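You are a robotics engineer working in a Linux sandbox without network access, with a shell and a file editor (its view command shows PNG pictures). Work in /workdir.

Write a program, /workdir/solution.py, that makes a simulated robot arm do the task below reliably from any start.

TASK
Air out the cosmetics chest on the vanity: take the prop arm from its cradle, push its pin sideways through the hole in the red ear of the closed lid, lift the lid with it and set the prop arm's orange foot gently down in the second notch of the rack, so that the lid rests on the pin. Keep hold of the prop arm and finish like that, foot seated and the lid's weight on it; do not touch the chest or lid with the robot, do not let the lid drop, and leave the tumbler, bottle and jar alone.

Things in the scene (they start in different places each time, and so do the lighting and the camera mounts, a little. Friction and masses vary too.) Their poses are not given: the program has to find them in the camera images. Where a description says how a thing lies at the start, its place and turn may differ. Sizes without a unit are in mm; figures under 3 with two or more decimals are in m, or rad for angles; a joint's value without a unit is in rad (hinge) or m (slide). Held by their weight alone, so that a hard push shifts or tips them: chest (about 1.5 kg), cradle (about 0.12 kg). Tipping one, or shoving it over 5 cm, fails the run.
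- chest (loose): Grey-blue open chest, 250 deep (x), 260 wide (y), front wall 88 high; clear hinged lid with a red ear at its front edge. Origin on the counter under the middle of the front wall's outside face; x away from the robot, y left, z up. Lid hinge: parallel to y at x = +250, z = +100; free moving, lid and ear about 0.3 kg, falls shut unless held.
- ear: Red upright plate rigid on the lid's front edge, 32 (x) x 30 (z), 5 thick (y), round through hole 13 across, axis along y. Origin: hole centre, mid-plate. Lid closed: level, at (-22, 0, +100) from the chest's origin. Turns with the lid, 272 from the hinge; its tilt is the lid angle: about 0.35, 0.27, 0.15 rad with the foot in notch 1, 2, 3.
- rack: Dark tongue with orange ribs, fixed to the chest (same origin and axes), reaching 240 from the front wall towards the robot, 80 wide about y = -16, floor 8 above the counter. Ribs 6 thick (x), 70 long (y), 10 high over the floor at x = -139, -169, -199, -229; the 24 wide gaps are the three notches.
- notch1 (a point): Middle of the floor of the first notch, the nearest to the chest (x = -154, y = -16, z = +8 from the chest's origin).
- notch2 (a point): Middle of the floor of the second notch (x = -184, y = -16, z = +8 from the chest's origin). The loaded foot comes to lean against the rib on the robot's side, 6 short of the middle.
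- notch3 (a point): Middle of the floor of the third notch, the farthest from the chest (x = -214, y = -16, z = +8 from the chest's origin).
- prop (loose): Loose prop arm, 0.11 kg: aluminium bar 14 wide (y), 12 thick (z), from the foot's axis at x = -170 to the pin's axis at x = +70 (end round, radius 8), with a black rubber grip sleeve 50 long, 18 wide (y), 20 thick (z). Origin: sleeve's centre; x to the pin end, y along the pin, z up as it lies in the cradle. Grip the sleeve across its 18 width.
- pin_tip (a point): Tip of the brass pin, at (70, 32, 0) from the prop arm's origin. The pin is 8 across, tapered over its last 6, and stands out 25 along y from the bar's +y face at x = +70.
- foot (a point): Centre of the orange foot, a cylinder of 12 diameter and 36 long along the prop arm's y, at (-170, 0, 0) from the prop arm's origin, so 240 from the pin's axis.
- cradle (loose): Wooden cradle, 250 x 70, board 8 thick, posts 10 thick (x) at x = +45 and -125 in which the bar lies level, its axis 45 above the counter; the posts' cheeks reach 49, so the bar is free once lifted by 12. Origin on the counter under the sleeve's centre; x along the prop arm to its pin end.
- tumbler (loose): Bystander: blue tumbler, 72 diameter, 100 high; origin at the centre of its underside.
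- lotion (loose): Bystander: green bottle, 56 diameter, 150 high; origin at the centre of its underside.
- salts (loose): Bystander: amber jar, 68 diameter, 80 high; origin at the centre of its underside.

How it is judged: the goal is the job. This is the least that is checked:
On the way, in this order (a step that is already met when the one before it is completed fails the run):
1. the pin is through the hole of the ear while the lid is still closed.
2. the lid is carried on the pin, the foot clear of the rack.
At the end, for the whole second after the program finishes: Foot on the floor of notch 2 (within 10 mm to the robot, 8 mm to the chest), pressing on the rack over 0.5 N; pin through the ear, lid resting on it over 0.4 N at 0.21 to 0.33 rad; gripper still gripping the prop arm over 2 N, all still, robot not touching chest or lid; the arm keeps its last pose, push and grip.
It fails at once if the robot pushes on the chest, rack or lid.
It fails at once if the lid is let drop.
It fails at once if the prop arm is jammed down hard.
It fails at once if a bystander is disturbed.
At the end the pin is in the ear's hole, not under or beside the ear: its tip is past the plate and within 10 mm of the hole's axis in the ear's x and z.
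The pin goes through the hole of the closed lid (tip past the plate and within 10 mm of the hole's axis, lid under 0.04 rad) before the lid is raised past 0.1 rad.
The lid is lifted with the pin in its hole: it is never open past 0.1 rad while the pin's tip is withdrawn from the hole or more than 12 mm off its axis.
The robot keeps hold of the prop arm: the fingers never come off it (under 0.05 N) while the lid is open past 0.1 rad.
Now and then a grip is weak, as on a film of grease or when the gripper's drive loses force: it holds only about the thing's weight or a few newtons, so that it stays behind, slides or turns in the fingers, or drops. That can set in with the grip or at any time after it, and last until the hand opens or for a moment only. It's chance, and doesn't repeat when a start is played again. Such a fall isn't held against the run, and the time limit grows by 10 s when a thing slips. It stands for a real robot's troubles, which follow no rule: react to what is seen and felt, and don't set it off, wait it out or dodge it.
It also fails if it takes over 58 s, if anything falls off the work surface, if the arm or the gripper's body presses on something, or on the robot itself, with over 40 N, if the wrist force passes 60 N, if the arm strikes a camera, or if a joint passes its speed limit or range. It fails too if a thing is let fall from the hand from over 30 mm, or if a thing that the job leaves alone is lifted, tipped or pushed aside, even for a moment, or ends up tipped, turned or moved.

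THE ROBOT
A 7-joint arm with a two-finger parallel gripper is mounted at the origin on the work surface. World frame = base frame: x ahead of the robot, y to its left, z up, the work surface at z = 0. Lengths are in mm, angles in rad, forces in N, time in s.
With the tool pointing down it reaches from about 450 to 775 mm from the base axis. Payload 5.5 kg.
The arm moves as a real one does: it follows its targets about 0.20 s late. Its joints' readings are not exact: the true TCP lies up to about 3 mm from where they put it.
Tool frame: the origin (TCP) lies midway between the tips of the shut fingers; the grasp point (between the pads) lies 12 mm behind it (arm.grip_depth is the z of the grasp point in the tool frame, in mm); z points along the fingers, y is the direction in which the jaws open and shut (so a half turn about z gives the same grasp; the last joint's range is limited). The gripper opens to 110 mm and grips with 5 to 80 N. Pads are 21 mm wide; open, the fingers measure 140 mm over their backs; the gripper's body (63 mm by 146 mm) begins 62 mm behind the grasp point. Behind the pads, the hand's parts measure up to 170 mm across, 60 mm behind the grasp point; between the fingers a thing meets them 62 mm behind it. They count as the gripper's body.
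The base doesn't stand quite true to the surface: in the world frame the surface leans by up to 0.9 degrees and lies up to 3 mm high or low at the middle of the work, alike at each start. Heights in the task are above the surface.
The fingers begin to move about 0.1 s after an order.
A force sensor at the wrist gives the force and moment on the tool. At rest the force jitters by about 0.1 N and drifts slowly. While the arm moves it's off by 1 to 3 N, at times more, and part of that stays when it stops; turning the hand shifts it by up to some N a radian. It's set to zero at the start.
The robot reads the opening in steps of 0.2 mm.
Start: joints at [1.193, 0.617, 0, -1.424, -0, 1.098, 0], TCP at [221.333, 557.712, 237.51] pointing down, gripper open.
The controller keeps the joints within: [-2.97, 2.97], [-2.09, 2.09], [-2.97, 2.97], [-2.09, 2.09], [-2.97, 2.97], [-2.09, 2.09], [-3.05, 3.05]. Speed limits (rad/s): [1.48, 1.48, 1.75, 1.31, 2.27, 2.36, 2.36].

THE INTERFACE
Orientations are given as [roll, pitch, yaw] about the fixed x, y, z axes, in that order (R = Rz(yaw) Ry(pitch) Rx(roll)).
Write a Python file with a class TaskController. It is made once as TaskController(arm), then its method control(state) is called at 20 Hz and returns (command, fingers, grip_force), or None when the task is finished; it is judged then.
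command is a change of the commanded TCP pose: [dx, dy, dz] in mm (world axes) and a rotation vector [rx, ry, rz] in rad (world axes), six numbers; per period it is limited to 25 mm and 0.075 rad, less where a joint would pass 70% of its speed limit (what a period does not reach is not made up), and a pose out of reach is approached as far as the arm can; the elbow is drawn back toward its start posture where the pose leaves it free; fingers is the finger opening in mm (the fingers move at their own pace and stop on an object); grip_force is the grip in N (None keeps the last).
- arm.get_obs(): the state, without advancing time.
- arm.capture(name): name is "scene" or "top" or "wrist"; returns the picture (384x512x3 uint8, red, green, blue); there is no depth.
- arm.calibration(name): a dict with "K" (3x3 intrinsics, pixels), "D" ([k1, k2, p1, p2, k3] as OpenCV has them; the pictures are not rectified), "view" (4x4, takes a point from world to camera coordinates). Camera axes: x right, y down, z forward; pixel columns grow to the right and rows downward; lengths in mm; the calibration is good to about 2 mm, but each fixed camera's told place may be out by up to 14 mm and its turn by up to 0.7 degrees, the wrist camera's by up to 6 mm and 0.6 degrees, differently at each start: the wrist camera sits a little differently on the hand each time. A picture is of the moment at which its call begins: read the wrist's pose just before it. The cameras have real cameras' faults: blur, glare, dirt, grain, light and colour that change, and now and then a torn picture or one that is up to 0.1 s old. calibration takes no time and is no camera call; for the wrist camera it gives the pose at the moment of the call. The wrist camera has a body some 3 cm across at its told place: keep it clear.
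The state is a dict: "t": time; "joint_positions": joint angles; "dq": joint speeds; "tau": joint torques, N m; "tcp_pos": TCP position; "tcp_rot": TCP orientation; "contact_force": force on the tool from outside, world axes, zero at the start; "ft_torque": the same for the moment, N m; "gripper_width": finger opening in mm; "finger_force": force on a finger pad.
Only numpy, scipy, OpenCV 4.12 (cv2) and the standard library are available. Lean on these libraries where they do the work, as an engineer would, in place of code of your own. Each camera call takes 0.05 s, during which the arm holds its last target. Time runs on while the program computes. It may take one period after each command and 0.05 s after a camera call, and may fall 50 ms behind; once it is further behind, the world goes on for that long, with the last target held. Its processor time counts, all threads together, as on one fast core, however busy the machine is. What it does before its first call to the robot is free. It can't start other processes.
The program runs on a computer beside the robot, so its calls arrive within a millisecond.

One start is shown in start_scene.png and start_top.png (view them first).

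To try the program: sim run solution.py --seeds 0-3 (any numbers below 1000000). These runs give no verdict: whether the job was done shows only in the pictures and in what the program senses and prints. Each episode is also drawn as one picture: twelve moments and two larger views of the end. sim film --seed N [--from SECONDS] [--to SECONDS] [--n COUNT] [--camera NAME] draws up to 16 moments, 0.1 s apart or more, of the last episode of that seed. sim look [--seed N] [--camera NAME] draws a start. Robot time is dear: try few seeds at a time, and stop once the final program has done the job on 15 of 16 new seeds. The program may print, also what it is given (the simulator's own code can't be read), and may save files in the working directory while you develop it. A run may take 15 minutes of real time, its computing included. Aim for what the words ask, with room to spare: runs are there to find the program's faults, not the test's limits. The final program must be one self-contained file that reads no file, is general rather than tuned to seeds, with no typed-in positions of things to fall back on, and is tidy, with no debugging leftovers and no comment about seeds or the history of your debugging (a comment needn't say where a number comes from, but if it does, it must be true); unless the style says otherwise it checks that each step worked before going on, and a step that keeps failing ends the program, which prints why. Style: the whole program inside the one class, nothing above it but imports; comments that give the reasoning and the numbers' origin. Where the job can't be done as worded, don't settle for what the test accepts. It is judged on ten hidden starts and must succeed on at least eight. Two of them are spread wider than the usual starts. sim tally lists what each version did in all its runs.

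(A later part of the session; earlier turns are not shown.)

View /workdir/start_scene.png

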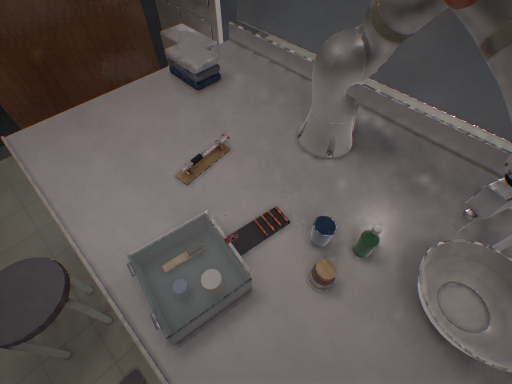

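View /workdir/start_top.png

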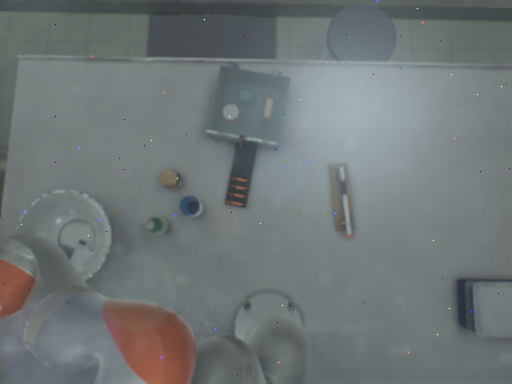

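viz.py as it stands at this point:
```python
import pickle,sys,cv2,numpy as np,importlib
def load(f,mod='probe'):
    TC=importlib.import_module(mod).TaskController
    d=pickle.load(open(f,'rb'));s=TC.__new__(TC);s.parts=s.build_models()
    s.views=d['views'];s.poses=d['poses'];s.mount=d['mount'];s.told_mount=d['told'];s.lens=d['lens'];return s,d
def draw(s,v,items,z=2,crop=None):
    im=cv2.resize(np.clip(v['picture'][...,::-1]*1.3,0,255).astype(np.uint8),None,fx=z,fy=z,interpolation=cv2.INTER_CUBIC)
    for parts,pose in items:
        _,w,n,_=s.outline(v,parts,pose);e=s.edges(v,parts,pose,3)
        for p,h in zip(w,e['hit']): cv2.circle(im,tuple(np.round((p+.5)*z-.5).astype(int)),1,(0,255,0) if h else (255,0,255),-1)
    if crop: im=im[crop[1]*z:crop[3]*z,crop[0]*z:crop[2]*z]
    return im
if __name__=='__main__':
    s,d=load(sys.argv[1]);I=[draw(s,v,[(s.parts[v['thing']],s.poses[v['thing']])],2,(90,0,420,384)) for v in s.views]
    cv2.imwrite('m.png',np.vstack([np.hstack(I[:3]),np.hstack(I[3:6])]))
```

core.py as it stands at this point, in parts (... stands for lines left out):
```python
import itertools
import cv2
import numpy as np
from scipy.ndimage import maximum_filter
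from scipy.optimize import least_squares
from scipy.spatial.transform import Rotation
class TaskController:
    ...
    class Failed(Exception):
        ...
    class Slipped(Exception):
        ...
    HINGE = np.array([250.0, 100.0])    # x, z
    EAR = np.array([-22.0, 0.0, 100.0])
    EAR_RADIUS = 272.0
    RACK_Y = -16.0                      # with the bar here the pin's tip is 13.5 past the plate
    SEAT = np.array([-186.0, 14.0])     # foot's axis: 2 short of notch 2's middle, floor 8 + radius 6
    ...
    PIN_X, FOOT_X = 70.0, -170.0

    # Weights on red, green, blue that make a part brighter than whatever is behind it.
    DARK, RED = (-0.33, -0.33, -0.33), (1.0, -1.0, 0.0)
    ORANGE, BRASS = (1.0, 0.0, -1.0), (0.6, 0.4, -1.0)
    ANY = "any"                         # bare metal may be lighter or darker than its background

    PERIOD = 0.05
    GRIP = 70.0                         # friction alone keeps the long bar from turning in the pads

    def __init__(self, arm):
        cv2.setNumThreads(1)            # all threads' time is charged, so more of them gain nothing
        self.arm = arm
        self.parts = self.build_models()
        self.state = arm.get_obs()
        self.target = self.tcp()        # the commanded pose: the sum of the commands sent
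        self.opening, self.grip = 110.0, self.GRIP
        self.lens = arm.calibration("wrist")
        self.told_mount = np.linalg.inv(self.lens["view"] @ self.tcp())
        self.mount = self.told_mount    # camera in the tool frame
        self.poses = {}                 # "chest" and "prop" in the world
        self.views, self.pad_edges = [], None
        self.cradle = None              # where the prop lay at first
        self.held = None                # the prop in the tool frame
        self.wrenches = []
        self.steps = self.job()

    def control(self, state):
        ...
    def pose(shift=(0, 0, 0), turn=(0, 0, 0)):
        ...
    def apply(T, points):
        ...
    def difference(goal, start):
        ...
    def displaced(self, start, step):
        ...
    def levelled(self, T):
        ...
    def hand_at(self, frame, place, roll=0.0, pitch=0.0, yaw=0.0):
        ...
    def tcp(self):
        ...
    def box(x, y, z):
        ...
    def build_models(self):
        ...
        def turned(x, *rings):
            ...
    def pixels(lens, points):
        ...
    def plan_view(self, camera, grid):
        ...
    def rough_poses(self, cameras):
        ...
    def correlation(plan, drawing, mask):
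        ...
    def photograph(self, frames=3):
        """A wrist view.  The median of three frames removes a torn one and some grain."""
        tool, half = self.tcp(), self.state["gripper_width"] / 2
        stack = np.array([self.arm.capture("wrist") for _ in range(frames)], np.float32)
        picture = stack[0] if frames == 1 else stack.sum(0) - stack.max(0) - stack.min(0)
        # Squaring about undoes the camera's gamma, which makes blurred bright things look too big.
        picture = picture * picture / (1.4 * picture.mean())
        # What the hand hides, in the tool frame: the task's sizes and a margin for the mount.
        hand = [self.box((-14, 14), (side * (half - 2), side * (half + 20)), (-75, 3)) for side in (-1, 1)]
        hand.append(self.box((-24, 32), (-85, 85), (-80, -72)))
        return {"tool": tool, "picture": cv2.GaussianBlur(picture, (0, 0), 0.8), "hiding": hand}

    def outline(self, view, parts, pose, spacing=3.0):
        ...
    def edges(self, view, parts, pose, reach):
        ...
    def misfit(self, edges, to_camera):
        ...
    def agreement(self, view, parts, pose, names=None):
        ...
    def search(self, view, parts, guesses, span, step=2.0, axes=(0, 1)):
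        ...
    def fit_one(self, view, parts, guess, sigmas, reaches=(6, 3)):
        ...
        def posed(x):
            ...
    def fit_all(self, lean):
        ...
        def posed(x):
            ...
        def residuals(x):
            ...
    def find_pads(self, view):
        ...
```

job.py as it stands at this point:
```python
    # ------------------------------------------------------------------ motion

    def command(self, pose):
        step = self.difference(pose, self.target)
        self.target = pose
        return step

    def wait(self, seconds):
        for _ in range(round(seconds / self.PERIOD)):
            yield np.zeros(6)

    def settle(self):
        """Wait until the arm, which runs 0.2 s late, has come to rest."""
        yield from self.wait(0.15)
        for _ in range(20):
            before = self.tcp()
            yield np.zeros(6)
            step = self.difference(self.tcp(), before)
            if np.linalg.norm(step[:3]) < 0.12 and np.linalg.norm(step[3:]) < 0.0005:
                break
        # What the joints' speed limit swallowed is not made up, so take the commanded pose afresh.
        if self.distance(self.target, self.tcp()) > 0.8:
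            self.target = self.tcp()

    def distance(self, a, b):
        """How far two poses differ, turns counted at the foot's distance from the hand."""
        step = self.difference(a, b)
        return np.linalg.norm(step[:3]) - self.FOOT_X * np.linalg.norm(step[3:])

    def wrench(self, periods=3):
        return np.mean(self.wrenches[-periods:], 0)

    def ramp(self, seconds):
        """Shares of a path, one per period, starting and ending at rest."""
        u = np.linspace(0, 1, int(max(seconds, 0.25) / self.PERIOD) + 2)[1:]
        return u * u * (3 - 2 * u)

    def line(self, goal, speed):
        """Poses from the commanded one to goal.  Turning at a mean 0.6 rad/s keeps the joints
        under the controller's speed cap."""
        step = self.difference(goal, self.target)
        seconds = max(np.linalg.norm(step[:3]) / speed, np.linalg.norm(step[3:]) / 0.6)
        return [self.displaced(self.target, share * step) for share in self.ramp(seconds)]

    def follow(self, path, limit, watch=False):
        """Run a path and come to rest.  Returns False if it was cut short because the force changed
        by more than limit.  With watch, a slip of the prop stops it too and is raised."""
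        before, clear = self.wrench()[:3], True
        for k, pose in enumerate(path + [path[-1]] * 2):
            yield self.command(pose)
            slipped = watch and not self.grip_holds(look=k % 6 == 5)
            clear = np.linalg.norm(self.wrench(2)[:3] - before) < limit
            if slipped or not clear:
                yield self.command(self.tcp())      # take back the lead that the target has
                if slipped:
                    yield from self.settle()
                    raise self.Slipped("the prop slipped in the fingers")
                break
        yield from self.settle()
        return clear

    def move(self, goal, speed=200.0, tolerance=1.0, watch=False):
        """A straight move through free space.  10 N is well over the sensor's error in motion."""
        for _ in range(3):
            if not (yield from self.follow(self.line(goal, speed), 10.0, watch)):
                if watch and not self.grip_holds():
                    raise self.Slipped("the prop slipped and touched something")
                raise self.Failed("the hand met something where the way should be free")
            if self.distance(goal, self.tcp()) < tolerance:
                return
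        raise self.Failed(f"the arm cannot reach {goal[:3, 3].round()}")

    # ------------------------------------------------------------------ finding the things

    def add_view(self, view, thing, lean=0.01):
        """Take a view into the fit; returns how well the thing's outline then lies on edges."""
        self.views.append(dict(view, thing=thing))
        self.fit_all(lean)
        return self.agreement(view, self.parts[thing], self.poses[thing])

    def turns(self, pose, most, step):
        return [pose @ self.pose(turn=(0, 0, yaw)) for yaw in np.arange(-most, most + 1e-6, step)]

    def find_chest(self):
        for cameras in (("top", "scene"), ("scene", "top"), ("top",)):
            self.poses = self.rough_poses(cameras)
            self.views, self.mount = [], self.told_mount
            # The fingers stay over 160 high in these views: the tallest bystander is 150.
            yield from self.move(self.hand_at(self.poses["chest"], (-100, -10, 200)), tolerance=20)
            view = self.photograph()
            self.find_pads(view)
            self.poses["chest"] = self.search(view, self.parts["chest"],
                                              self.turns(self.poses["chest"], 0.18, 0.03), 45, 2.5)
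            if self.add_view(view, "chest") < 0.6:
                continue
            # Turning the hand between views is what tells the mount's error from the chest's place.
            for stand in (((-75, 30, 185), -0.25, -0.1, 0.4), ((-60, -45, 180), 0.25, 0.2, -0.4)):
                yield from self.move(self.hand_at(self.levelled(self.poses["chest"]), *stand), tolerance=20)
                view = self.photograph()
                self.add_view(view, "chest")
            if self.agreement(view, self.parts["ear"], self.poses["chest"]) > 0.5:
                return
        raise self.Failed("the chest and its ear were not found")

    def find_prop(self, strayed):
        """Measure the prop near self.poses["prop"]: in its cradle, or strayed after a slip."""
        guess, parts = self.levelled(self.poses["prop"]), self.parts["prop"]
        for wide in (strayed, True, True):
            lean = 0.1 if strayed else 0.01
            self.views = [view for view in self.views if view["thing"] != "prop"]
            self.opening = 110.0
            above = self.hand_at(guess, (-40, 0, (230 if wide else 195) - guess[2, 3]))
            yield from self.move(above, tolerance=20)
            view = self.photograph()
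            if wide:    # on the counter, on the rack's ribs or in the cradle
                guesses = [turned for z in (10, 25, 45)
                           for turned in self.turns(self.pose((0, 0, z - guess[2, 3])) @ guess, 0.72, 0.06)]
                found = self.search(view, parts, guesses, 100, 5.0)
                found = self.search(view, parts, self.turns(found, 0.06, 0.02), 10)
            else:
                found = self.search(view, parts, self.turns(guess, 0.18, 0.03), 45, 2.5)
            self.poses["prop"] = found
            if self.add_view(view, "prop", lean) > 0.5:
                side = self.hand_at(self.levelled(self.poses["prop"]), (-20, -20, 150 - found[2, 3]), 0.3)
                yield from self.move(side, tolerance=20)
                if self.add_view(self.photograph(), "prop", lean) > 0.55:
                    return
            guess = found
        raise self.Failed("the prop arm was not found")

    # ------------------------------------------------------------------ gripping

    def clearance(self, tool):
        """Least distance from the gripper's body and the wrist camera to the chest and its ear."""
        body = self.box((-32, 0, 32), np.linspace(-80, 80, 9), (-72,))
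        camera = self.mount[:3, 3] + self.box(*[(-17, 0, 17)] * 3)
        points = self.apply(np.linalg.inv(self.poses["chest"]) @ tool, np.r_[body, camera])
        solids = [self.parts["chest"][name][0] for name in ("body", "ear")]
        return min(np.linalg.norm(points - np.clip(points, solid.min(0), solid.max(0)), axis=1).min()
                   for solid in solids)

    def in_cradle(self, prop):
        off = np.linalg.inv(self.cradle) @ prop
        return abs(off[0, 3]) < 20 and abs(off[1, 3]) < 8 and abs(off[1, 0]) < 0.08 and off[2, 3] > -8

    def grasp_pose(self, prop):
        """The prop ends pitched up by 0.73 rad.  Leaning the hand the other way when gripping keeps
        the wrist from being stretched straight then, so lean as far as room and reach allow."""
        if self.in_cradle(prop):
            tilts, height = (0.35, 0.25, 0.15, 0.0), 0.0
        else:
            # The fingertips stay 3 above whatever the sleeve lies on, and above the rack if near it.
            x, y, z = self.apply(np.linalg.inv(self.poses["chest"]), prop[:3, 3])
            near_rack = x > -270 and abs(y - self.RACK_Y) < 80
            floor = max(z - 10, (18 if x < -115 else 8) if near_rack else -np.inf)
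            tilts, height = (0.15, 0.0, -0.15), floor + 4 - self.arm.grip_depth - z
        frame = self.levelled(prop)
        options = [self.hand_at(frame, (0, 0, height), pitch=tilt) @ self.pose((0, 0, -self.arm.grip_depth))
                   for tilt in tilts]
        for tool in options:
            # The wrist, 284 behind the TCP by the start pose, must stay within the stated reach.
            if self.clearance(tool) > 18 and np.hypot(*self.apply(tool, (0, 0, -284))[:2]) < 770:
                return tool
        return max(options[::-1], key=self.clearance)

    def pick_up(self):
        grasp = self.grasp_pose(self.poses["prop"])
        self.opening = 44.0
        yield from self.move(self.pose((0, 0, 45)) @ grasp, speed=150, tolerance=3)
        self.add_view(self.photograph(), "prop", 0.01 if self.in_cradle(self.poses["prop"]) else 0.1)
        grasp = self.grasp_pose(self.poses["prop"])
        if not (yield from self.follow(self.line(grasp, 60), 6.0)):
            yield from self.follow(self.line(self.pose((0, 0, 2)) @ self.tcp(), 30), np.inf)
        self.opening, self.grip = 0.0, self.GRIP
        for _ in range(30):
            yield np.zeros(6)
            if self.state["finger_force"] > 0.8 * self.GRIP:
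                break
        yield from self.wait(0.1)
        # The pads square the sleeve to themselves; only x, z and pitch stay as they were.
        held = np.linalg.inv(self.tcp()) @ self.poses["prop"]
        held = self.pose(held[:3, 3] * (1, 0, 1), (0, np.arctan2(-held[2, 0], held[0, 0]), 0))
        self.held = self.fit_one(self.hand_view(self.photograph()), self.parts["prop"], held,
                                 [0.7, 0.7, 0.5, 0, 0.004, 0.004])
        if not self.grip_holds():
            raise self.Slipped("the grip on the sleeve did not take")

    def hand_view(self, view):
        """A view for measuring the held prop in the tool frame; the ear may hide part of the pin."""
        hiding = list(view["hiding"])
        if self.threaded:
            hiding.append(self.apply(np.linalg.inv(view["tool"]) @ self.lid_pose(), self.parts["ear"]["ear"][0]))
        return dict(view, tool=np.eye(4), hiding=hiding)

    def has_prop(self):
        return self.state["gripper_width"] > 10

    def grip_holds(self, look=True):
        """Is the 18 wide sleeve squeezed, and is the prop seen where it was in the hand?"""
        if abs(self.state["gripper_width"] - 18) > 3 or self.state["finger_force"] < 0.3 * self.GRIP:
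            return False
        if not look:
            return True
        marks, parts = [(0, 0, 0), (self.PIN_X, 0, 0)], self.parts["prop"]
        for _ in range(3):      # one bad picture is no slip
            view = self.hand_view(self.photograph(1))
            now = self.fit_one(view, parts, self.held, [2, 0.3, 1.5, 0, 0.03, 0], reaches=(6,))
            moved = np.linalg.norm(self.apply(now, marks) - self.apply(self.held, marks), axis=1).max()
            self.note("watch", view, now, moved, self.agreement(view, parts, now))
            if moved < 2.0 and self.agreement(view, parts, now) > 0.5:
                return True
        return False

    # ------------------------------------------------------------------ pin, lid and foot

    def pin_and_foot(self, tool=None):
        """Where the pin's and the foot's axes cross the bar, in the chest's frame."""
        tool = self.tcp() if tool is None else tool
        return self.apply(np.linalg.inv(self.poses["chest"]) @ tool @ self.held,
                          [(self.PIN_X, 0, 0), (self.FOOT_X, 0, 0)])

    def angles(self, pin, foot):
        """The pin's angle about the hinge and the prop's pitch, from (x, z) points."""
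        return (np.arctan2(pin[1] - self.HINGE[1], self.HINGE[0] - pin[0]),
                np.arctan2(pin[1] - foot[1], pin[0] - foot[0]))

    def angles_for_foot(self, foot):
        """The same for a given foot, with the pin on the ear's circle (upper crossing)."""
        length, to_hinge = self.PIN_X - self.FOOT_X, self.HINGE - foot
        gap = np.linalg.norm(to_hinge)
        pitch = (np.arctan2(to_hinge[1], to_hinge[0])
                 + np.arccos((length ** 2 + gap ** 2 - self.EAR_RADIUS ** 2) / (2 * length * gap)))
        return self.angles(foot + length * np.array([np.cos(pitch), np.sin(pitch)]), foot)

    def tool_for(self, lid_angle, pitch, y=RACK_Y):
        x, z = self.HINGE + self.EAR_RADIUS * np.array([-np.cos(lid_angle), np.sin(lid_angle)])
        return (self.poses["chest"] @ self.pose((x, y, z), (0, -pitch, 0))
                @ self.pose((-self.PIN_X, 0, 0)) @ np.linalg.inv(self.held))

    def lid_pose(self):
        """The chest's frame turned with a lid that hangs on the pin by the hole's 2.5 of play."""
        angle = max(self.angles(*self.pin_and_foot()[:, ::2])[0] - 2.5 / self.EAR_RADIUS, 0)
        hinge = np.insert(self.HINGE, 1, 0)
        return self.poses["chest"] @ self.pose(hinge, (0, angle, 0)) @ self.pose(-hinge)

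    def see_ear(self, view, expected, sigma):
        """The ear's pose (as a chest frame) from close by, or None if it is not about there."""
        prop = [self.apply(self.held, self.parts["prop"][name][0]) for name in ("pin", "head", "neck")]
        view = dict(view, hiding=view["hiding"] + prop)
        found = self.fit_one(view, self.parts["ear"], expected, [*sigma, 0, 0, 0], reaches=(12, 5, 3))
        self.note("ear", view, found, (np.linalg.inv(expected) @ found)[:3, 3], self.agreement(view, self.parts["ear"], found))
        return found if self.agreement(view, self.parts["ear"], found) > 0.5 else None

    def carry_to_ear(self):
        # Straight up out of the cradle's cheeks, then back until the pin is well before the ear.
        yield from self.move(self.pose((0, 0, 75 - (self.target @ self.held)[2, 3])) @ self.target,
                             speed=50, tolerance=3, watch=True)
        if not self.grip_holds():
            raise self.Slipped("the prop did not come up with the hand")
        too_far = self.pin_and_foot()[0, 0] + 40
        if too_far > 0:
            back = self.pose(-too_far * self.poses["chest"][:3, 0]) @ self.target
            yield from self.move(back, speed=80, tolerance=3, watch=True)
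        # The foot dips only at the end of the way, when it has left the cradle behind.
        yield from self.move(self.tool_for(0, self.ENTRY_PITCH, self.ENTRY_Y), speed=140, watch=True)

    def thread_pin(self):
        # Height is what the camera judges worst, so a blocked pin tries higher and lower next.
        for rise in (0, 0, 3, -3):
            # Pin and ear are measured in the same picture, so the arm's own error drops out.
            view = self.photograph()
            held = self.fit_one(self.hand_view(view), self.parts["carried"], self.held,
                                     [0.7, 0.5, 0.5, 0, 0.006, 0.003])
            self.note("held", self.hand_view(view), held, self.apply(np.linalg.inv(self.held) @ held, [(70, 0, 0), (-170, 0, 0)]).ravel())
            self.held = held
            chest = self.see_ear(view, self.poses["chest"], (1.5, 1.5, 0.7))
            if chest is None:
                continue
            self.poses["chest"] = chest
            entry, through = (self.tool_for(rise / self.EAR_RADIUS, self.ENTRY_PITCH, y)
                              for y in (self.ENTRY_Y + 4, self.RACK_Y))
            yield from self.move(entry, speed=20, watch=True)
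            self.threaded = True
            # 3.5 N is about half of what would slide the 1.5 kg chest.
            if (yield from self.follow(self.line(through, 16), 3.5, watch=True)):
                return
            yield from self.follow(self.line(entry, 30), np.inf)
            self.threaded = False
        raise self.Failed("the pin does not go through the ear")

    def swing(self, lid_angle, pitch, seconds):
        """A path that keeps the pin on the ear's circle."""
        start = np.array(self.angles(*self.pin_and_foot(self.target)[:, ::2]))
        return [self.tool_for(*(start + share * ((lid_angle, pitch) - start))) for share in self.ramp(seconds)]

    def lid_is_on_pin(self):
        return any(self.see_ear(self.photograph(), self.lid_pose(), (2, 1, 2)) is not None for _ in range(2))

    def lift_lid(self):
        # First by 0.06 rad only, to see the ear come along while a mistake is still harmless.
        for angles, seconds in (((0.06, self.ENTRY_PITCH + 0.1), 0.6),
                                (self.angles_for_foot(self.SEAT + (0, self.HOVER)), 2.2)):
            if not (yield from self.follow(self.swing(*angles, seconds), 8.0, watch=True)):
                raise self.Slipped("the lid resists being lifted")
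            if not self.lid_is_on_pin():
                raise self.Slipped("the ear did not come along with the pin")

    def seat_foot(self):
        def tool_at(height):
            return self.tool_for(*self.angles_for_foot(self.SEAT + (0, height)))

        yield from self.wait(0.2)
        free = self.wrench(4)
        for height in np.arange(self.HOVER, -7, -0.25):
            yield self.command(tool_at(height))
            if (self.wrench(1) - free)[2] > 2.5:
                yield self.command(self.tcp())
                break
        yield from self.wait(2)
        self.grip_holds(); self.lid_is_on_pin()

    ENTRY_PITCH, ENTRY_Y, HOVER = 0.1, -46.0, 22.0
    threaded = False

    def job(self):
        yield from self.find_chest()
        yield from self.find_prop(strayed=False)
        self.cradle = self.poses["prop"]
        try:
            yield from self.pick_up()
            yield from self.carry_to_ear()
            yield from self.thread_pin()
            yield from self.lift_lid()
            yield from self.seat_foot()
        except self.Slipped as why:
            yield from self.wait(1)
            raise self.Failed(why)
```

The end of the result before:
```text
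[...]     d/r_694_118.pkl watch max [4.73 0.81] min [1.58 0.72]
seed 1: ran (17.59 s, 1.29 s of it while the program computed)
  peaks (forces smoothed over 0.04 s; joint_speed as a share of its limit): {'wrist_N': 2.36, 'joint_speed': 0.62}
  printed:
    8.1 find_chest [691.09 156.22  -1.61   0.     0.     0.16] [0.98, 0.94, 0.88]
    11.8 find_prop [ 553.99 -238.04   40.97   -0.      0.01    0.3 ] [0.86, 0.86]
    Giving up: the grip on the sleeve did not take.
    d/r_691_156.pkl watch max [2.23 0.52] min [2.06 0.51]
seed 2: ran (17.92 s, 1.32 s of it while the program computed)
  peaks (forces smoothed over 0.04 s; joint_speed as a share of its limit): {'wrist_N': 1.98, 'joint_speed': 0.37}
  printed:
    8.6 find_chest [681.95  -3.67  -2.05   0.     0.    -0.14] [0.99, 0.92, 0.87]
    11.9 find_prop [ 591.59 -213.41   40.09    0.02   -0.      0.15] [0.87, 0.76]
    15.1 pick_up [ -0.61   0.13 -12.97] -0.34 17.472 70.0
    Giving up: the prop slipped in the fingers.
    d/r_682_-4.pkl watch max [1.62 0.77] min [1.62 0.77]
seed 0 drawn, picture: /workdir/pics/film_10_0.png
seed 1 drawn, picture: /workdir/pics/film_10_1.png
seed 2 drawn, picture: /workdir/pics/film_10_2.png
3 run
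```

```bash
cd /workdir; cat > notes.py <<'E'
from viz import *
np.set_printoptions(precision=2,suppress=True,linewidth=200)
R=[]
for f in sys.argv[2:]:
    s,d=load(f);N=d['notes'];row=[]
    if sys.argv[1]=='key': N=[n for n in N if n[0]!='watch']
    for k,t,v,pose,held,a in [N[i] for i in np.linspace(0,len(N)-1,5).round().astype(int)]:
        v['picture']=v['picture'].astype(np.float32)
        im=draw(s,v,[(s.parts[{'watch':'prop','held':'carried','ear':'ear'}[k]],pose)],2,(150,40,340,350))
        cv2.putText(im,f'{k} {t:.1f}',(5,20),0,.6,(0,255,255),2);row.append(im);print(k,round(t,1),a,s.difference(np.linalg.inv(held)@pose,np.eye(4))*[1,1,1,1e3,1e3,1e3] if k!='ear' else '')
    R.append(np.hstack(row))
cv2.imwrite('m.png',np.vstack(R))
E
python3 notes.py all d/r_694_118.pkl d/r_691_156.pkl d/r_682_-4.pkl
python3 -c "
import pickle,numpy as np
np.set_printoptions(precision=2,suppress=True,linewidth=200)
for f in ('694_118','682_-4'):
  for p,st,T,pf in pickle.load(open(f'd/r_{f}.pkl','rb'))['log']:
    if 14.5<st['t']<16.5: print(round(st['t'],2),st['tcp_pos'],st['contact_force'],st['ft_torque'],st['gripper_width'],round(st['finger_force'],1))"
```

View /workdir/m.png

```text
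watch 15.0 (np.float64(1.5798737364979523), np.float64(0.756578947368421)) [-0.04 -0.05  1.58  0.   23.19 -0.  ]
watch 15.5 (np.float64(1.6259349528713967), np.float64(0.743421052631579)) [ 0.32  0.05  1.59 -0.    9.77 -0.  ]
watch 15.9 (np.float64(4.649545327062642), np.float64(0.8129032258064516)) [  1.74   0.27   1.42  -0.   -41.58  -0.  ]
watch 15.9 (np.float64(4.733905430801168), np.float64(0.8129032258064516)) [  1.78   0.23   1.42   0.   -42.65  -0.  ]
watch 15.9 (np.float64(2.473716778964684), np.float64(0.7197452229299363)) [  0.91   0.05   1.5    0.   -11.53  -0.  ]
watch 15.0 (np.float64(2.0610889517944826), np.float64(0.5064935064935064)) [ 0.74 -0.2   1.24  0.   -9.61 -0.  ]
watch 15.0 (np.float64(2.0610889517944826), np.float64(0.5064935064935064)) [ 0.74 -0.2   1.24  0.   -9.61 -0.  ]
watch 15.0 (np.float64(2.2289653102160987), np.float64(0.5064935064935064)) [  0.79  -0.2    1.34  -0.   -10.49  -0.  ]
watch 15.0 (np.float64(2.1520989137636697), np.float64(0.5194805194805194)) [  0.78  -0.2    1.24   0.   -10.75  -0.  ]
watch 15.0 (np.float64(2.1520989137636697), np.float64(0.5194805194805194)) [  0.78  -0.2    1.24   0.   -10.75  -0.  ]
watch 15.1 (np.float64(1.6198999197016744), np.float64(0.7702702702702703)) [-0.07  0.1   1.62  0.   26.8  -0.  ]
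watch 15.1 (np.float64(1.6198999197016744), np.float64(0.7702702702702703)) [-0.07  0.1   1.62  0.   26.8  -0.  ]
watch 15.1 (np.float64(1.6198999197016744), np.float64(0.7702702702702703)) [-0.07  0.1   1.62  0.   26.8  -0.  ]
watch 15.1 (np.float64(1.6198999197016744), np.float64(0.7702702702702703)) [-0.07  0.1   1.62  0.   26.8  -0.  ]
watch 15.1 (np.float64(1.6198999197016744), np.float64(0.7702702702702703)) [-0.07  0.1   1.62  0.   26.8  -0.  ]
14.53 [ 552.64 -212.73   29.41] [ 1.27 -0.92 -0.62] [ 0.17 -0.52  0.03] 43.992 0.0
14.58 [ 552.65 -212.73   29.12] [ 1.2  -0.92 -0.93] [ 0.15 -0.51  0.02] 43.992 0.0
14.63 [ 552.66 -212.74   28.94] [ 1.12 -1.15 -0.82] [ 0.16 -0.51  0.02] 43.992 0.0
14.68 [ 552.67 -212.74   28.84] [ 1.1  -0.94 -0.75] [ 0.16 -0.51  0.03] 43.992 0.0
14.73 [ 552.66 -212.74   28.77] [ 1.16 -1.01 -0.66] [ 0.17 -0.52  0.04] 43.992 0.0
14.78 [ 552.66 -212.73   28.74] [ 1.11 -0.95 -0.64] [ 0.16 -0.52  0.03] 43.992 0.0
14.83 [ 552.67 -212.74   28.72] [ 1.03 -1.01 -0.75] [ 0.17 -0.51  0.03] 34.944 0.0
14.88 [ 552.68 -212.75   28.7 ] [ 4.26 -5.37 -1.83] [ 0.22 -0.67  0.04] 18.096 2.3
14.93 [ 552.68 -212.74   28.7 ] [ 1.1  -0.98 -0.33] [ 0.15 -0.48 -0.01] 17.472 70.0
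14.98 [ 552.68 -212.74   28.7 ] [ 1.05 -0.91 -0.27] [ 0.17 -0.47 -0.01] 17.472 70.0
15.03 [ 552.68 -212.74   28.7 ] [ 1.1  -0.96 -0.21] [ 0.16 -0.47 -0.01] 17.472 70.0
15.28 [ 552.67 -212.77   28.7 ] [ 1.06 -1.19 -0.1 ] [ 0.11 -0.44  0.01] 17.472 70.0
15.33 [ 552.67 -212.76   28.73] [ 1.17 -0.92 -1.81] [ 0.18 -0.57  0.01] 17.472 70.0
15.38 [ 552.65 -212.73   28.92] [ 1.12 -1.14 -2.35] [ 0.2  -0.64  0.03] 17.472 70.0
15.43 [ 552.63 -212.71   29.51] [ 1.23 -0.99 -2.53] [ 0.21 -0.64  0.02] 17.472 70.0
15.48 [ 552.62 -212.71   30.63] [ 0.9  -0.97 -2.24] [ 0.21 -0.64  0.02] 17.472 70.0
15.53 [ 552.61 -212.71   32.31] [ 0.97 -1.15 -2.57] [ 0.2  -0.64  0.02] 17.472 70.0
15.63 [ 552.67 -212.73   36.91] [ 1.53 -1.07 -1.39] [ 0.2  -0.63  0.03] 17.472 70.0
15.68 [ 552.69 -212.73   39.07] [ 1.62 -0.95 -2.42] [ 0.2  -0.64  0.03] 17.472 70.0
15.73 [ 552.66 -212.72   41.45] [ 1.75 -0.81 -2.16] [ 0.21 -0.64  0.04] 17.472 70.0
15.78 [ 552.66 -212.72   44.21] [ 1.46 -0.63 -2.31] [ 0.2  -0.65  0.03] 17.472 70.0
15.83 [ 552.67 -212.73   47.23] [ 1.4  -0.75 -1.98] [ 0.2  -0.63  0.02] 17.472 70.0
15.88 [ 552.69 -212.73   50.32] [ 1.54 -0.76 -1.94] [ 0.2  -0.62  0.02] 17.472 70.0
16.08 [ 552.76 -212.75   58.93] [ 1.39 -1.02 -1.49] [ 0.2  -0.6   0.02] 17.472 70.0
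16.13 [ 552.77 -212.76   59.44] [ 1.13 -0.91 -0.91] [ 0.19 -0.61  0.02] 17.472 70.0
16.18 [ 552.81 -212.77   59.15] [ 1.18 -1.   -1.74] [ 0.19 -0.63  0.03] 17.472 70.0
16.23 [ 552.75 -212.74   58.69] [ 1.14 -0.9  -2.1 ] [ 0.2  -0.62  0.03] 17.472 70.0
16.28 [ 552.73 -212.74   58.32] [ 1.08 -0.96 -2.03] [ 0.21 -0.63  0.02] 17.472 70.0
16.33 [ 552.73 -212.74   58.07] [ 1.07 -0.95 -1.88] [ 0.2  -0.63  0.02] 17.472 70.0
16.38 [ 552.74 -212.74   57.91] [ 0.93 -1.   -1.86] [ 0.2  -0.63  0.03] 17.472 70.0
16.43 [ 552.74 -212.74   57.82] [ 0.92 -1.12 -1.89] [ 0.21 -0.64  0.02] 17.472 70.0
16.48 [ 552.74 -212.74   57.77] [ 1.14 -0.97 -1.94] [ 0.21 -0.63  0.02] 17.472 70.0
14.53 [ 587.8  -214.31   31.04] [-0.6  -0.38 -0.63] [ 0.08 -0.5   0.01] 43.992 0.0
14.57 [ 587.82 -214.33   30.22] [-0.5  -0.15 -0.11] [ 0.09 -0.5   0.  ] 43.992 0.0
14.62 [ 587.84 -214.33   29.73] [-0.35 -0.15  0.09] [ 0.09 -0.5   0.01] 43.992 0.0
14.68 [ 587.86 -214.34   29.43] [-0.2  -0.15  0.01] [ 0.09 -0.5  -0.  ] 43.992 0.0
14.72 [ 587.87 -214.34   29.25] [-0.24 -0.3   0.03] [ 0.08 -0.5  -0.  ] 43.992 0.0
14.78 [ 587.87 -214.35   29.14] [-0.32 -0.25  0.1 ] [ 0.08 -0.5   0.01] 43.992 0.0
14.82 [ 587.87 -214.34   29.09] [-0.34 -0.3  -0.02] [ 0.09 -0.49  0.01] 43.992 0.0
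14.88 [ 587.87 -214.35   29.05] [-0.28 -0.29 -0.04] [ 0.08 -0.49  0.  ] 43.992 0.0
14.93 [ 587.88 -214.35   29.02] [-0.35 -0.29 -0.03] [ 0.09 -0.48  0.  ] 34.944 0.0
14.97 [ 587.88 -214.35   29.01] [-0.74 -0.24  0.88] [-0.42 -0.51  0.17] 18.096 2.5
15.03 [ 587.89 -214.35   29.01] [-0.43 -0.21  0.37] [ 0.1  -0.45  0.  ] 17.472 70.0
15.07 [ 587.89 -214.35   29.01] [-0.44 -0.2   0.5 ] [ 0.1  -0.44  0.  ] 17.472 70.0
15.12 [ 587.88 -214.35   29.01] [-0.41 -0.19  0.58] [ 0.1  -0.45  0.01] 17.472 70.0
15.38 [ 587.89 -214.36   29.  ] [-0.34 -0.31  0.13] [ 0.06 -0.49  0.02] 17.94 5.9
15.43 [ 587.89 -214.36   29.03] [-0.19 -0.36 -0.66] [ 0.06 -0.56  0.02] 17.94 5.9
15.47 [ 587.88 -214.36   29.09] [-0.46 -0.39 -0.25] [ 0.08 -0.52  0.03] 17.94 5.9
15.53 [ 587.88 -214.36   29.09] [-0.36 -0.33  0.09] [ 0.07 -0.5   0.02] 17.94 5.9
15.57 [ 587.88 -214.36   29.08] [-0.52 -0.18  0.72] [ 0.09 -0.42  0.03] 17.94 5.9
15.62 [ 587.89 -214.36   29.07] [-0.48 -0.18  0.78] [ 0.1  -0.43  0.01] 17.94 5.9
15.68 [ 587.89 -214.36   29.06] [-0.39 -0.1   0.71] [ 0.09 -0.45  0.02] 17.94 5.9
15.72 [ 587.89 -214.36   29.04] [-0.47 -0.24  0.72] [ 0.1  -0.45  0.01] 17.94 5.9
15.78 [ 587.89 -214.36   29.04] [-0.38 -0.15  0.65] [ 0.1  -0.44  0.01] 17.94 5.9
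15.82 [ 587.89 -214.36   29.03] [-0.4  -0.14  0.79] [ 0.1  -0.44  0.01] 17.94 5.9
15.88 [ 587.89 -214.36   29.03] [-0.56 -0.15  0.71] [ 0.1  -0.43  0.02] 17.94 5.9
15.93 [ 587.89 -214.36   29.03] [-0.44 -0.27  0.81] [ 0.11 -0.44  0.01] 17.94 5.9
15.97 [ 587.89 -214.36   29.02] [-0.48 -0.17  0.66] [ 0.1  -0.45  0.01] 17.94 5.9
16.02 [ 587.9  -214.36   29.02] [-0.49 -0.21  0.77] [ 0.11 -0.44  0.01] 17.94 5.9
16.07 [ 587.89 -214.36   29.02] [-0.46 -0.12  0.78] [ 0.1  -0.44  0.01] 17.94 5.9
16.12 [ 587.9  -214.36   29.02] [-0.4  -0.14  0.68] [ 0.09 -0.43  0.01] 17.94 5.9
16.18 [ 587.89 -214.36   29.03] [-0.49 -0.12  0.74] [ 0.1  -0.44  0.01] 17.94 5.9
16.23 [ 587.89 -214.36   29.02] [-0.52 -0.17  0.78] [ 0.1  -0.46 -0.  ] 17.94 5.9
16.27 [ 587.89 -214.36   29.02] [-0.51 -0.28  0.74] [ 0.09 -0.44  0.02] 17.94 5.9
16.32 [ 587.9  -214.36   29.02] [-0.37 -0.15  0.73] [ 0.09 -0.44 -0.  ] 17.94 5.9
16.38 [ 587.9  -214.36   29.02] [-0.39 -0.19  0.54] [ 0.11 -0.45  0.  ] 17.94 5.9
16.43 [ 587.9  -214.36   29.02] [-0.37 -0.13  0.76] [ 0.1  -0.45  0.01] 17.94 5.9
16.48 [ 587.89 -214.36   29.02] [-0.38 -0.17  0.65] [ 0.1  -0.45  0.01] 17.94 5.9
```

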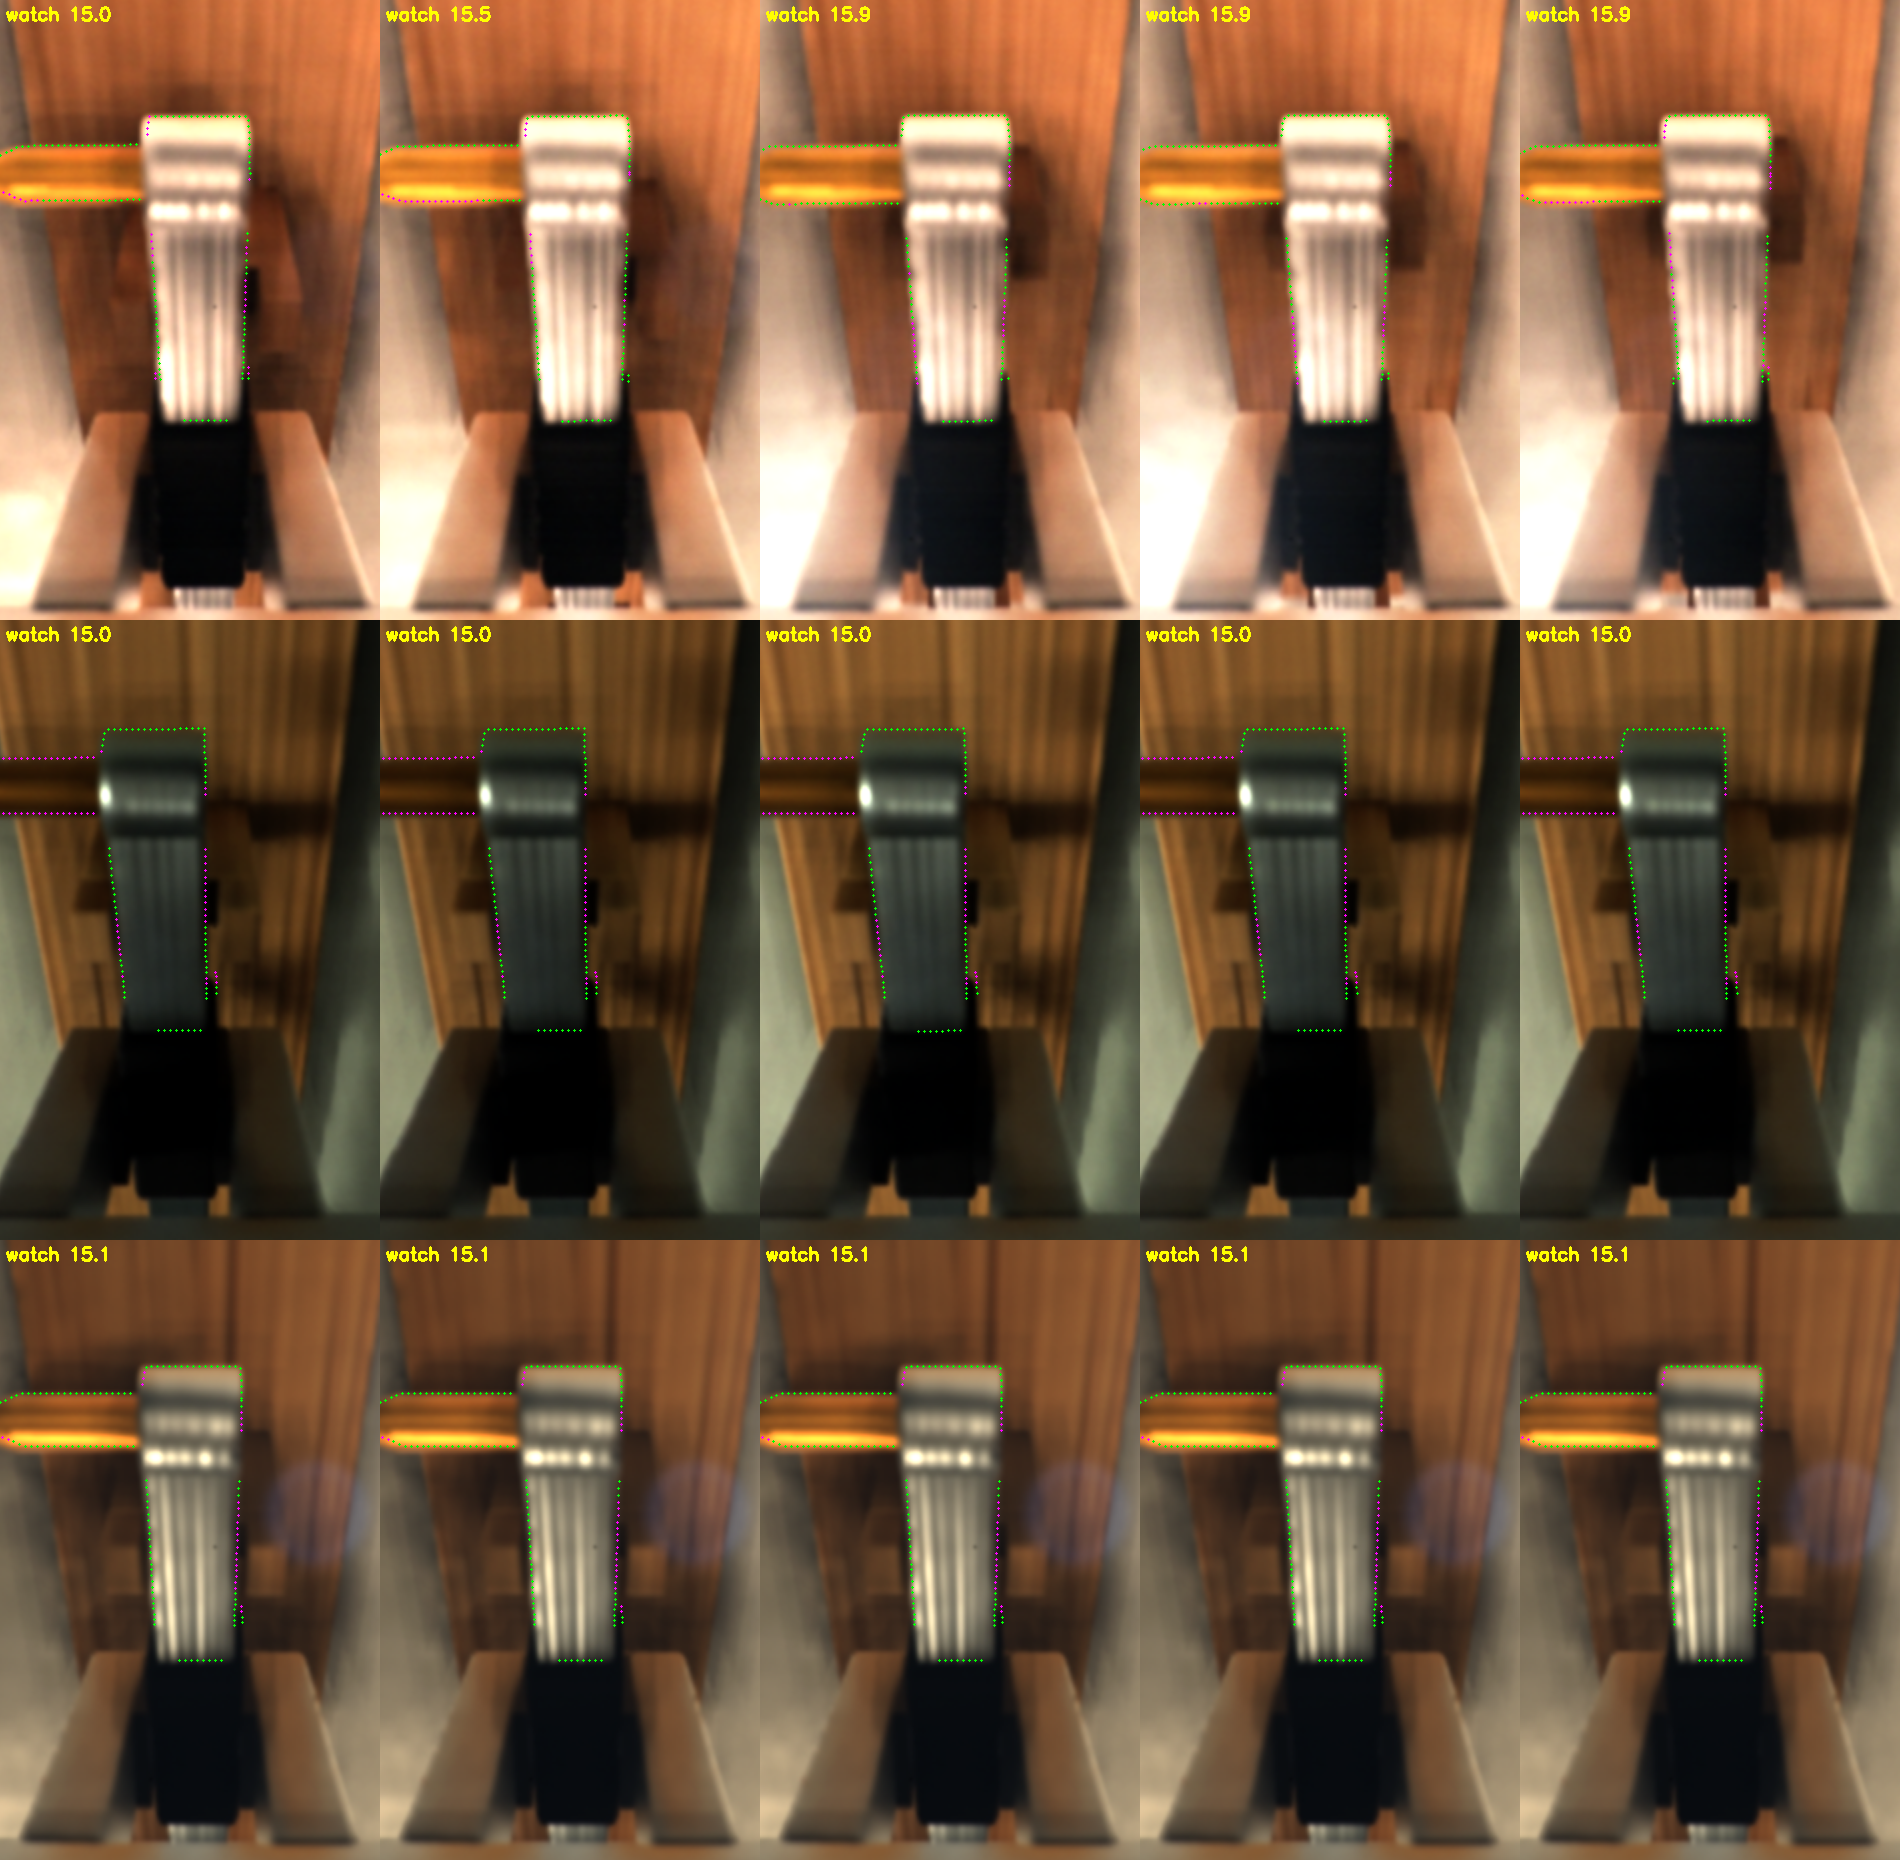

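```bash
cd /workdir; cat > ed.py <<'E'
class Ed:
    def __init__(s,f): s.f=f;s.s=open(f).read()
    def rep(s,a,b):
        assert s.s.count(a)==1,(s.s.count(a),a)
        s.s=s.s.replace(a,b)
    def between(s,a,b,new):
        i=s.s.index(a);j=s.s.index(b,i) if b else len(s.s);s.s=s.s[:i]+new+s.s[j:]
    def save(s): open(s.f,'w').write(s.s)
E
cat core.py job.py > dev.py; python3 - <<'E'
from ed import Ed
e=Ed('dev.py')
e.rep('''    PERIOD = 0.05
''','''    ENTRY_Y = -46.0                     # bar's y before threading: the pin's tip is 11.5 from the plate
    ENTRY_PITCH = 0.1                   # leaves the foot 50 above the ribs
    HOVER = 20.0                        # foot over its seat after the lift: 10 above the ribs

    PERIOD = 0.05
''')
e.rep('''        self.wrenches = []
''','''        self.mark_bias = np.zeros(3)    # see marks()
        self.threaded = False
        self.wrenches = []
''')
e.between('        self.opening, self.grip = 0.0','        # The pads square','''        self.grip = self.GRIP
        for _ in range(25):
            self.opening = max(self.opening - 4, 0.0)   # at their own pace the fingers would knock it
            yield np.zeros(6)
            if self.opening == 0 and self.state["finger_force"] > 0.8 * self.GRIP:
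                break
''')
e.between('        self.held = self.fit_one(self.hand_view(self.photograph())','    def hand_view','''        view = self.hand_view(self.photograph())
        self.held = self.fit_one(view, self.parts["prop"], held, [0.7, 0.7, 0.2, 0, 0.002, 0.004])
        self.mark_bias = self.marks(view)[0]
        if not self.squeezing():
            raise self.Slipped("the grip on the sleeve did not take")

''')
e.between('    def grip_holds','    # ----------','''    def squeezing(self):
        return abs(self.state["gripper_width"] - 18) < 3 and self.state["finger_force"] > 0.3 * self.GRIP

    def marks(self, view):
        """Three edges across the held prop (its end and the sleeve's two ends): by how many rows
        each is off from where self.held puts it, and whether it is sharp enough to be believed."""
        sight = self.apply(np.linalg.inv(self.held), self.mount[:3, 3])[::2] - (self.PIN_X, 0)
        end = np.array([self.PIN_X, 0]) + 8 * sight[::-1] * (1, -1) / np.linalg.norm(sight)
        rows, offsets, sharp = np.arange(-8, 8.1, 0.25), [], []
        for x, z in (end, (25, 6), (-25, 10)):
            line = self.apply(np.linalg.inv(self.mount) @ self.held, [(x, y, z) for y in np.arange(-5, 5.1, 0.5)])
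            strip = np.float32(self.pixels(self.lens, line) + rows[:, None, None] * (0, 1))
            profile = cv2.remap(view["picture"], strip, None, cv2.INTER_CUBIC).mean(1)
            profile = np.sqrt(np.maximum(profile, 0))   # evens out the grain between light and dark
            slope = np.linalg.norm(profile[8:] - profile[:-8], axis=1)
            best = (slope * np.exp(-(rows[4:-4] / 8) ** 2)).argmax()
            offsets.append(rows[4 + best])
            sharp.append(slope[best] > 0.5)
        return np.array(offsets), np.array(sharp)

    def grip_holds(self, look=True):
        """Is the sleeve squeezed, and is the prop seen where it was in the hand?  With the lid on
        the pin the hand cannot regrip, so then a weak squeeze that still holds has to do."""
        if not (self.squeezing() or self.lifting and self.has_prop()):
            return False
        if not look:
            return True
        for _ in range(3):      # one bad picture is no slip
            view = self.photograph(1)
            offsets, sharp = self.marks(view)
            drift = np.abs(offsets - self.mark_bias)
            self.note("watch", self.hand_view(view), self.held, *(offsets - self.mark_bias), *sharp)
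            # At the sleeve's front 1.5 rows are 0.7 mm of slide or 0.025 rad of turn.  The prop's
            # end moves more, but can be mistaken for an edge behind it, so it only corroborates.
            if sharp[1] and drift[1] <= (0.75 if sharp[0] and drift[0] > 2 else 1.5):
                return True
        return False

    def find_in_hand(self):
        """Measure the prop anew after it has slid or turned between the pads."""
        view, parts = dict(self.photograph(), tool=np.eye(4)), self.parts["carried"]
        held = self.held
        for most, span, step in ((0.8, 16, 2.0), (0.12, 4, 0.7)):
            guesses = [held @ self.pose(turn=(0, turn, 0)) for turn in np.linspace(-most, most, 25)]
            held = self.search(view, parts, guesses, span, step, axes=(0, 2))
        held = self.fit_one(view, parts, held, [1, 0.3, 1, 0, 0.02, 0])
        self.note("held", view, held, self.difference(held, self.held), self.agreement(view, parts, held))
        if self.agreement(view, parts, held) < 0.45:
            return False
        self.held = held
        self.mark_bias = self.marks(view)[0]
        return True

''')
e.between('            # Pin and ear are measured','            if chest is None','''            # Seen from beside the pin, the ear is placed free of the arm's own error.
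            view = self.photograph()
            held = self.fit_one(self.hand_view(view), self.parts["carried"], self.held, [0.7, 0.5, 0.5, 0, 0.006, 0.003])
            self.note("held", self.hand_view(view), held, self.apply(np.linalg.inv(self.held) @ held, [(70, 0, 0), (-170, 0, 0)]).ravel())
            chest = self.see_ear(view, self.poses["chest"], (1.5, 1.5, 0.7))
''')
e.rep("self.line(through, 16), 3.5, watch=True)","self.line(through, 16), 3.5)")
e.rep('''    def lift_lid(self):
''','''    def lift_lid(self):
        self.lifting = True
''')
e.rep('''    ENTRY_PITCH, ENTRY_Y, HOVER = 0.1, -46.0, 22.0
    threaded = False
''','''    lifting = False
''')
e.rep("self.grip_holds(); self.lid_is_on_pin()","self.grip_holds(); self.lid_is_on_pin(); h = self.held; self.find_in_hand(); self.held = h")
e.rep('''(side * (half - 2), side * (half + 20)), (-75, 3))''','''(side * (half - 1), side * (half + 20)), (-75, 2))''')
e.rep("self.box((-14, 14), (side","self.box((-12, 12), (side")
e.rep("hand.append(self.box((-24, 32), (-85, 85), (-80, -72)))","hand.append(self.box((-18, 32), (-85, 85), (-80, -72)))")
e.save()
E
python3 -c "
from viz import *
for f in ('694_118','682_-4','691_156'):
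  s,d=load(f'd/r_{f}.pkl');print(s.pixels(s.lens,s.apply(np.linalg.inv(s.mount),[(-24,0,-72),(-18,0,-72),(-15,0,-72)]))[:,1], np.abs(np.diff(s.views[0]['picture'][320:,230:280].mean((1,2)))).argmax()+320)"
cat dev.py hook.py > probe.py; sim run probe.py --seeds 0-2
```

```text
[323.   344.26 354.52] 343
[322.88 343.13 352.91] 340
[317.84 338.63 348.67] 337
seed 0: ran (26.61 s, 1.31 s of it while the program computed)
  peaks (forces smoothed over 0.04 s; joint_speed as a share of its limit): {'wrist_N': 3.28, 'joint_speed': 0.48}
  printed:
    8.1 find_chest [693.79 118.53  -1.54   0.01  -0.    -0.17] [1.0, 0.83, 0.83]
    11.8 find_prop [ 556.46 -211.38   39.1     0.01    0.01    0.35] [0.93, 0.7]
    15.2 pick_up [  0.04   0.43 -12.73] -0.34 17.472 70.0
    20.2 carry_to_ear
        held [  70.9     0.5     2.54 -169.05   -0.7    -2.13]
        ear [ 1.74 -1.07  3.64] 0.98
    23.0 thread_pin
        ear [-0.  0.  0.] 0.02
        ear [ 0.   -0.01 -0.01] 0.02
    Giving up: the ear did not come along with the pin.
    d/r_696_116.pkl watch max [6.5  0.75 0.25 1.   1.   1.  ] min [-0.25  0.    0.    1.    1.    1.  ]
seed 1: ran (18.84 s, 1.29 s of it while the program computed)
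  peaks (forces smoothed over 0.04 s; joint_speed as a share of its limit): {'wrist_N': 2.35, 'joint_speed': 0.62}
  printed:
    8.2 find_chest [691.07 156.15  -1.66   0.     0.     0.16] [0.98, 0.87, 0.88]
    11.8 find_prop [ 553.92 -238.01   40.71   -0.      0.01    0.3 ] [0.87, 0.82]
    15.2 pick_up [ -0.93   0.75 -12.79] -0.34 17.472 70.0
    Giving up: the prop slipped in the fingers.
    d/r_691_156.pkl watch max [ 6.75  2.25 -1.5   1.    1.    1.  ] min [-4.25  0.75 -3.5   0.    1.    0.  ]
seed 2: ran (26.17 s, 1.32 s of it while the program computed)
  peaks (forces smoothed over 0.04 s; joint_speed as a share of its limit): {'wrist_N': 3.53, 'joint_speed': 0.37}
  printed:
    8.6 find_chest [681.92  -3.78  -2.07   0.     0.    -0.15] [0.99, 0.85, 0.86]
    11.9 find_prop [ 591.79 -213.39   40.24    0.01    0.01    0.15] [0.85, 0.74]
    15.3 pick_up [  0.08   0.31 -12.57] -0.34 17.472 70.0
    19.8 carry_to_ear
        held [  69.84   -0.49   -0.14 -170.16   -0.68    0.04]
        ear [ 1.49 -0.73  3.24] 0.98
    22.5 thread_pin
        ear [ 0.   -0.03 -0.03] 0.0
        ear [ 0.   -0.04 -0.04] 0.0
    Giving up: the ear did not come along with the pin.
    d/r_684_-4.pkl watch max [5.75 1.25 0.25 1.   1.   1.  ] min [-0.5   0.25 -0.25  1.    1.    1.  ]
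seed 0 drawn, picture: /workdir/pics/film_13_0.png
seed 1 drawn, picture: /workdir/pics/film_13_1.png
seed 2 drawn, picture: /workdir/pics/film_13_2.png
3 run
```

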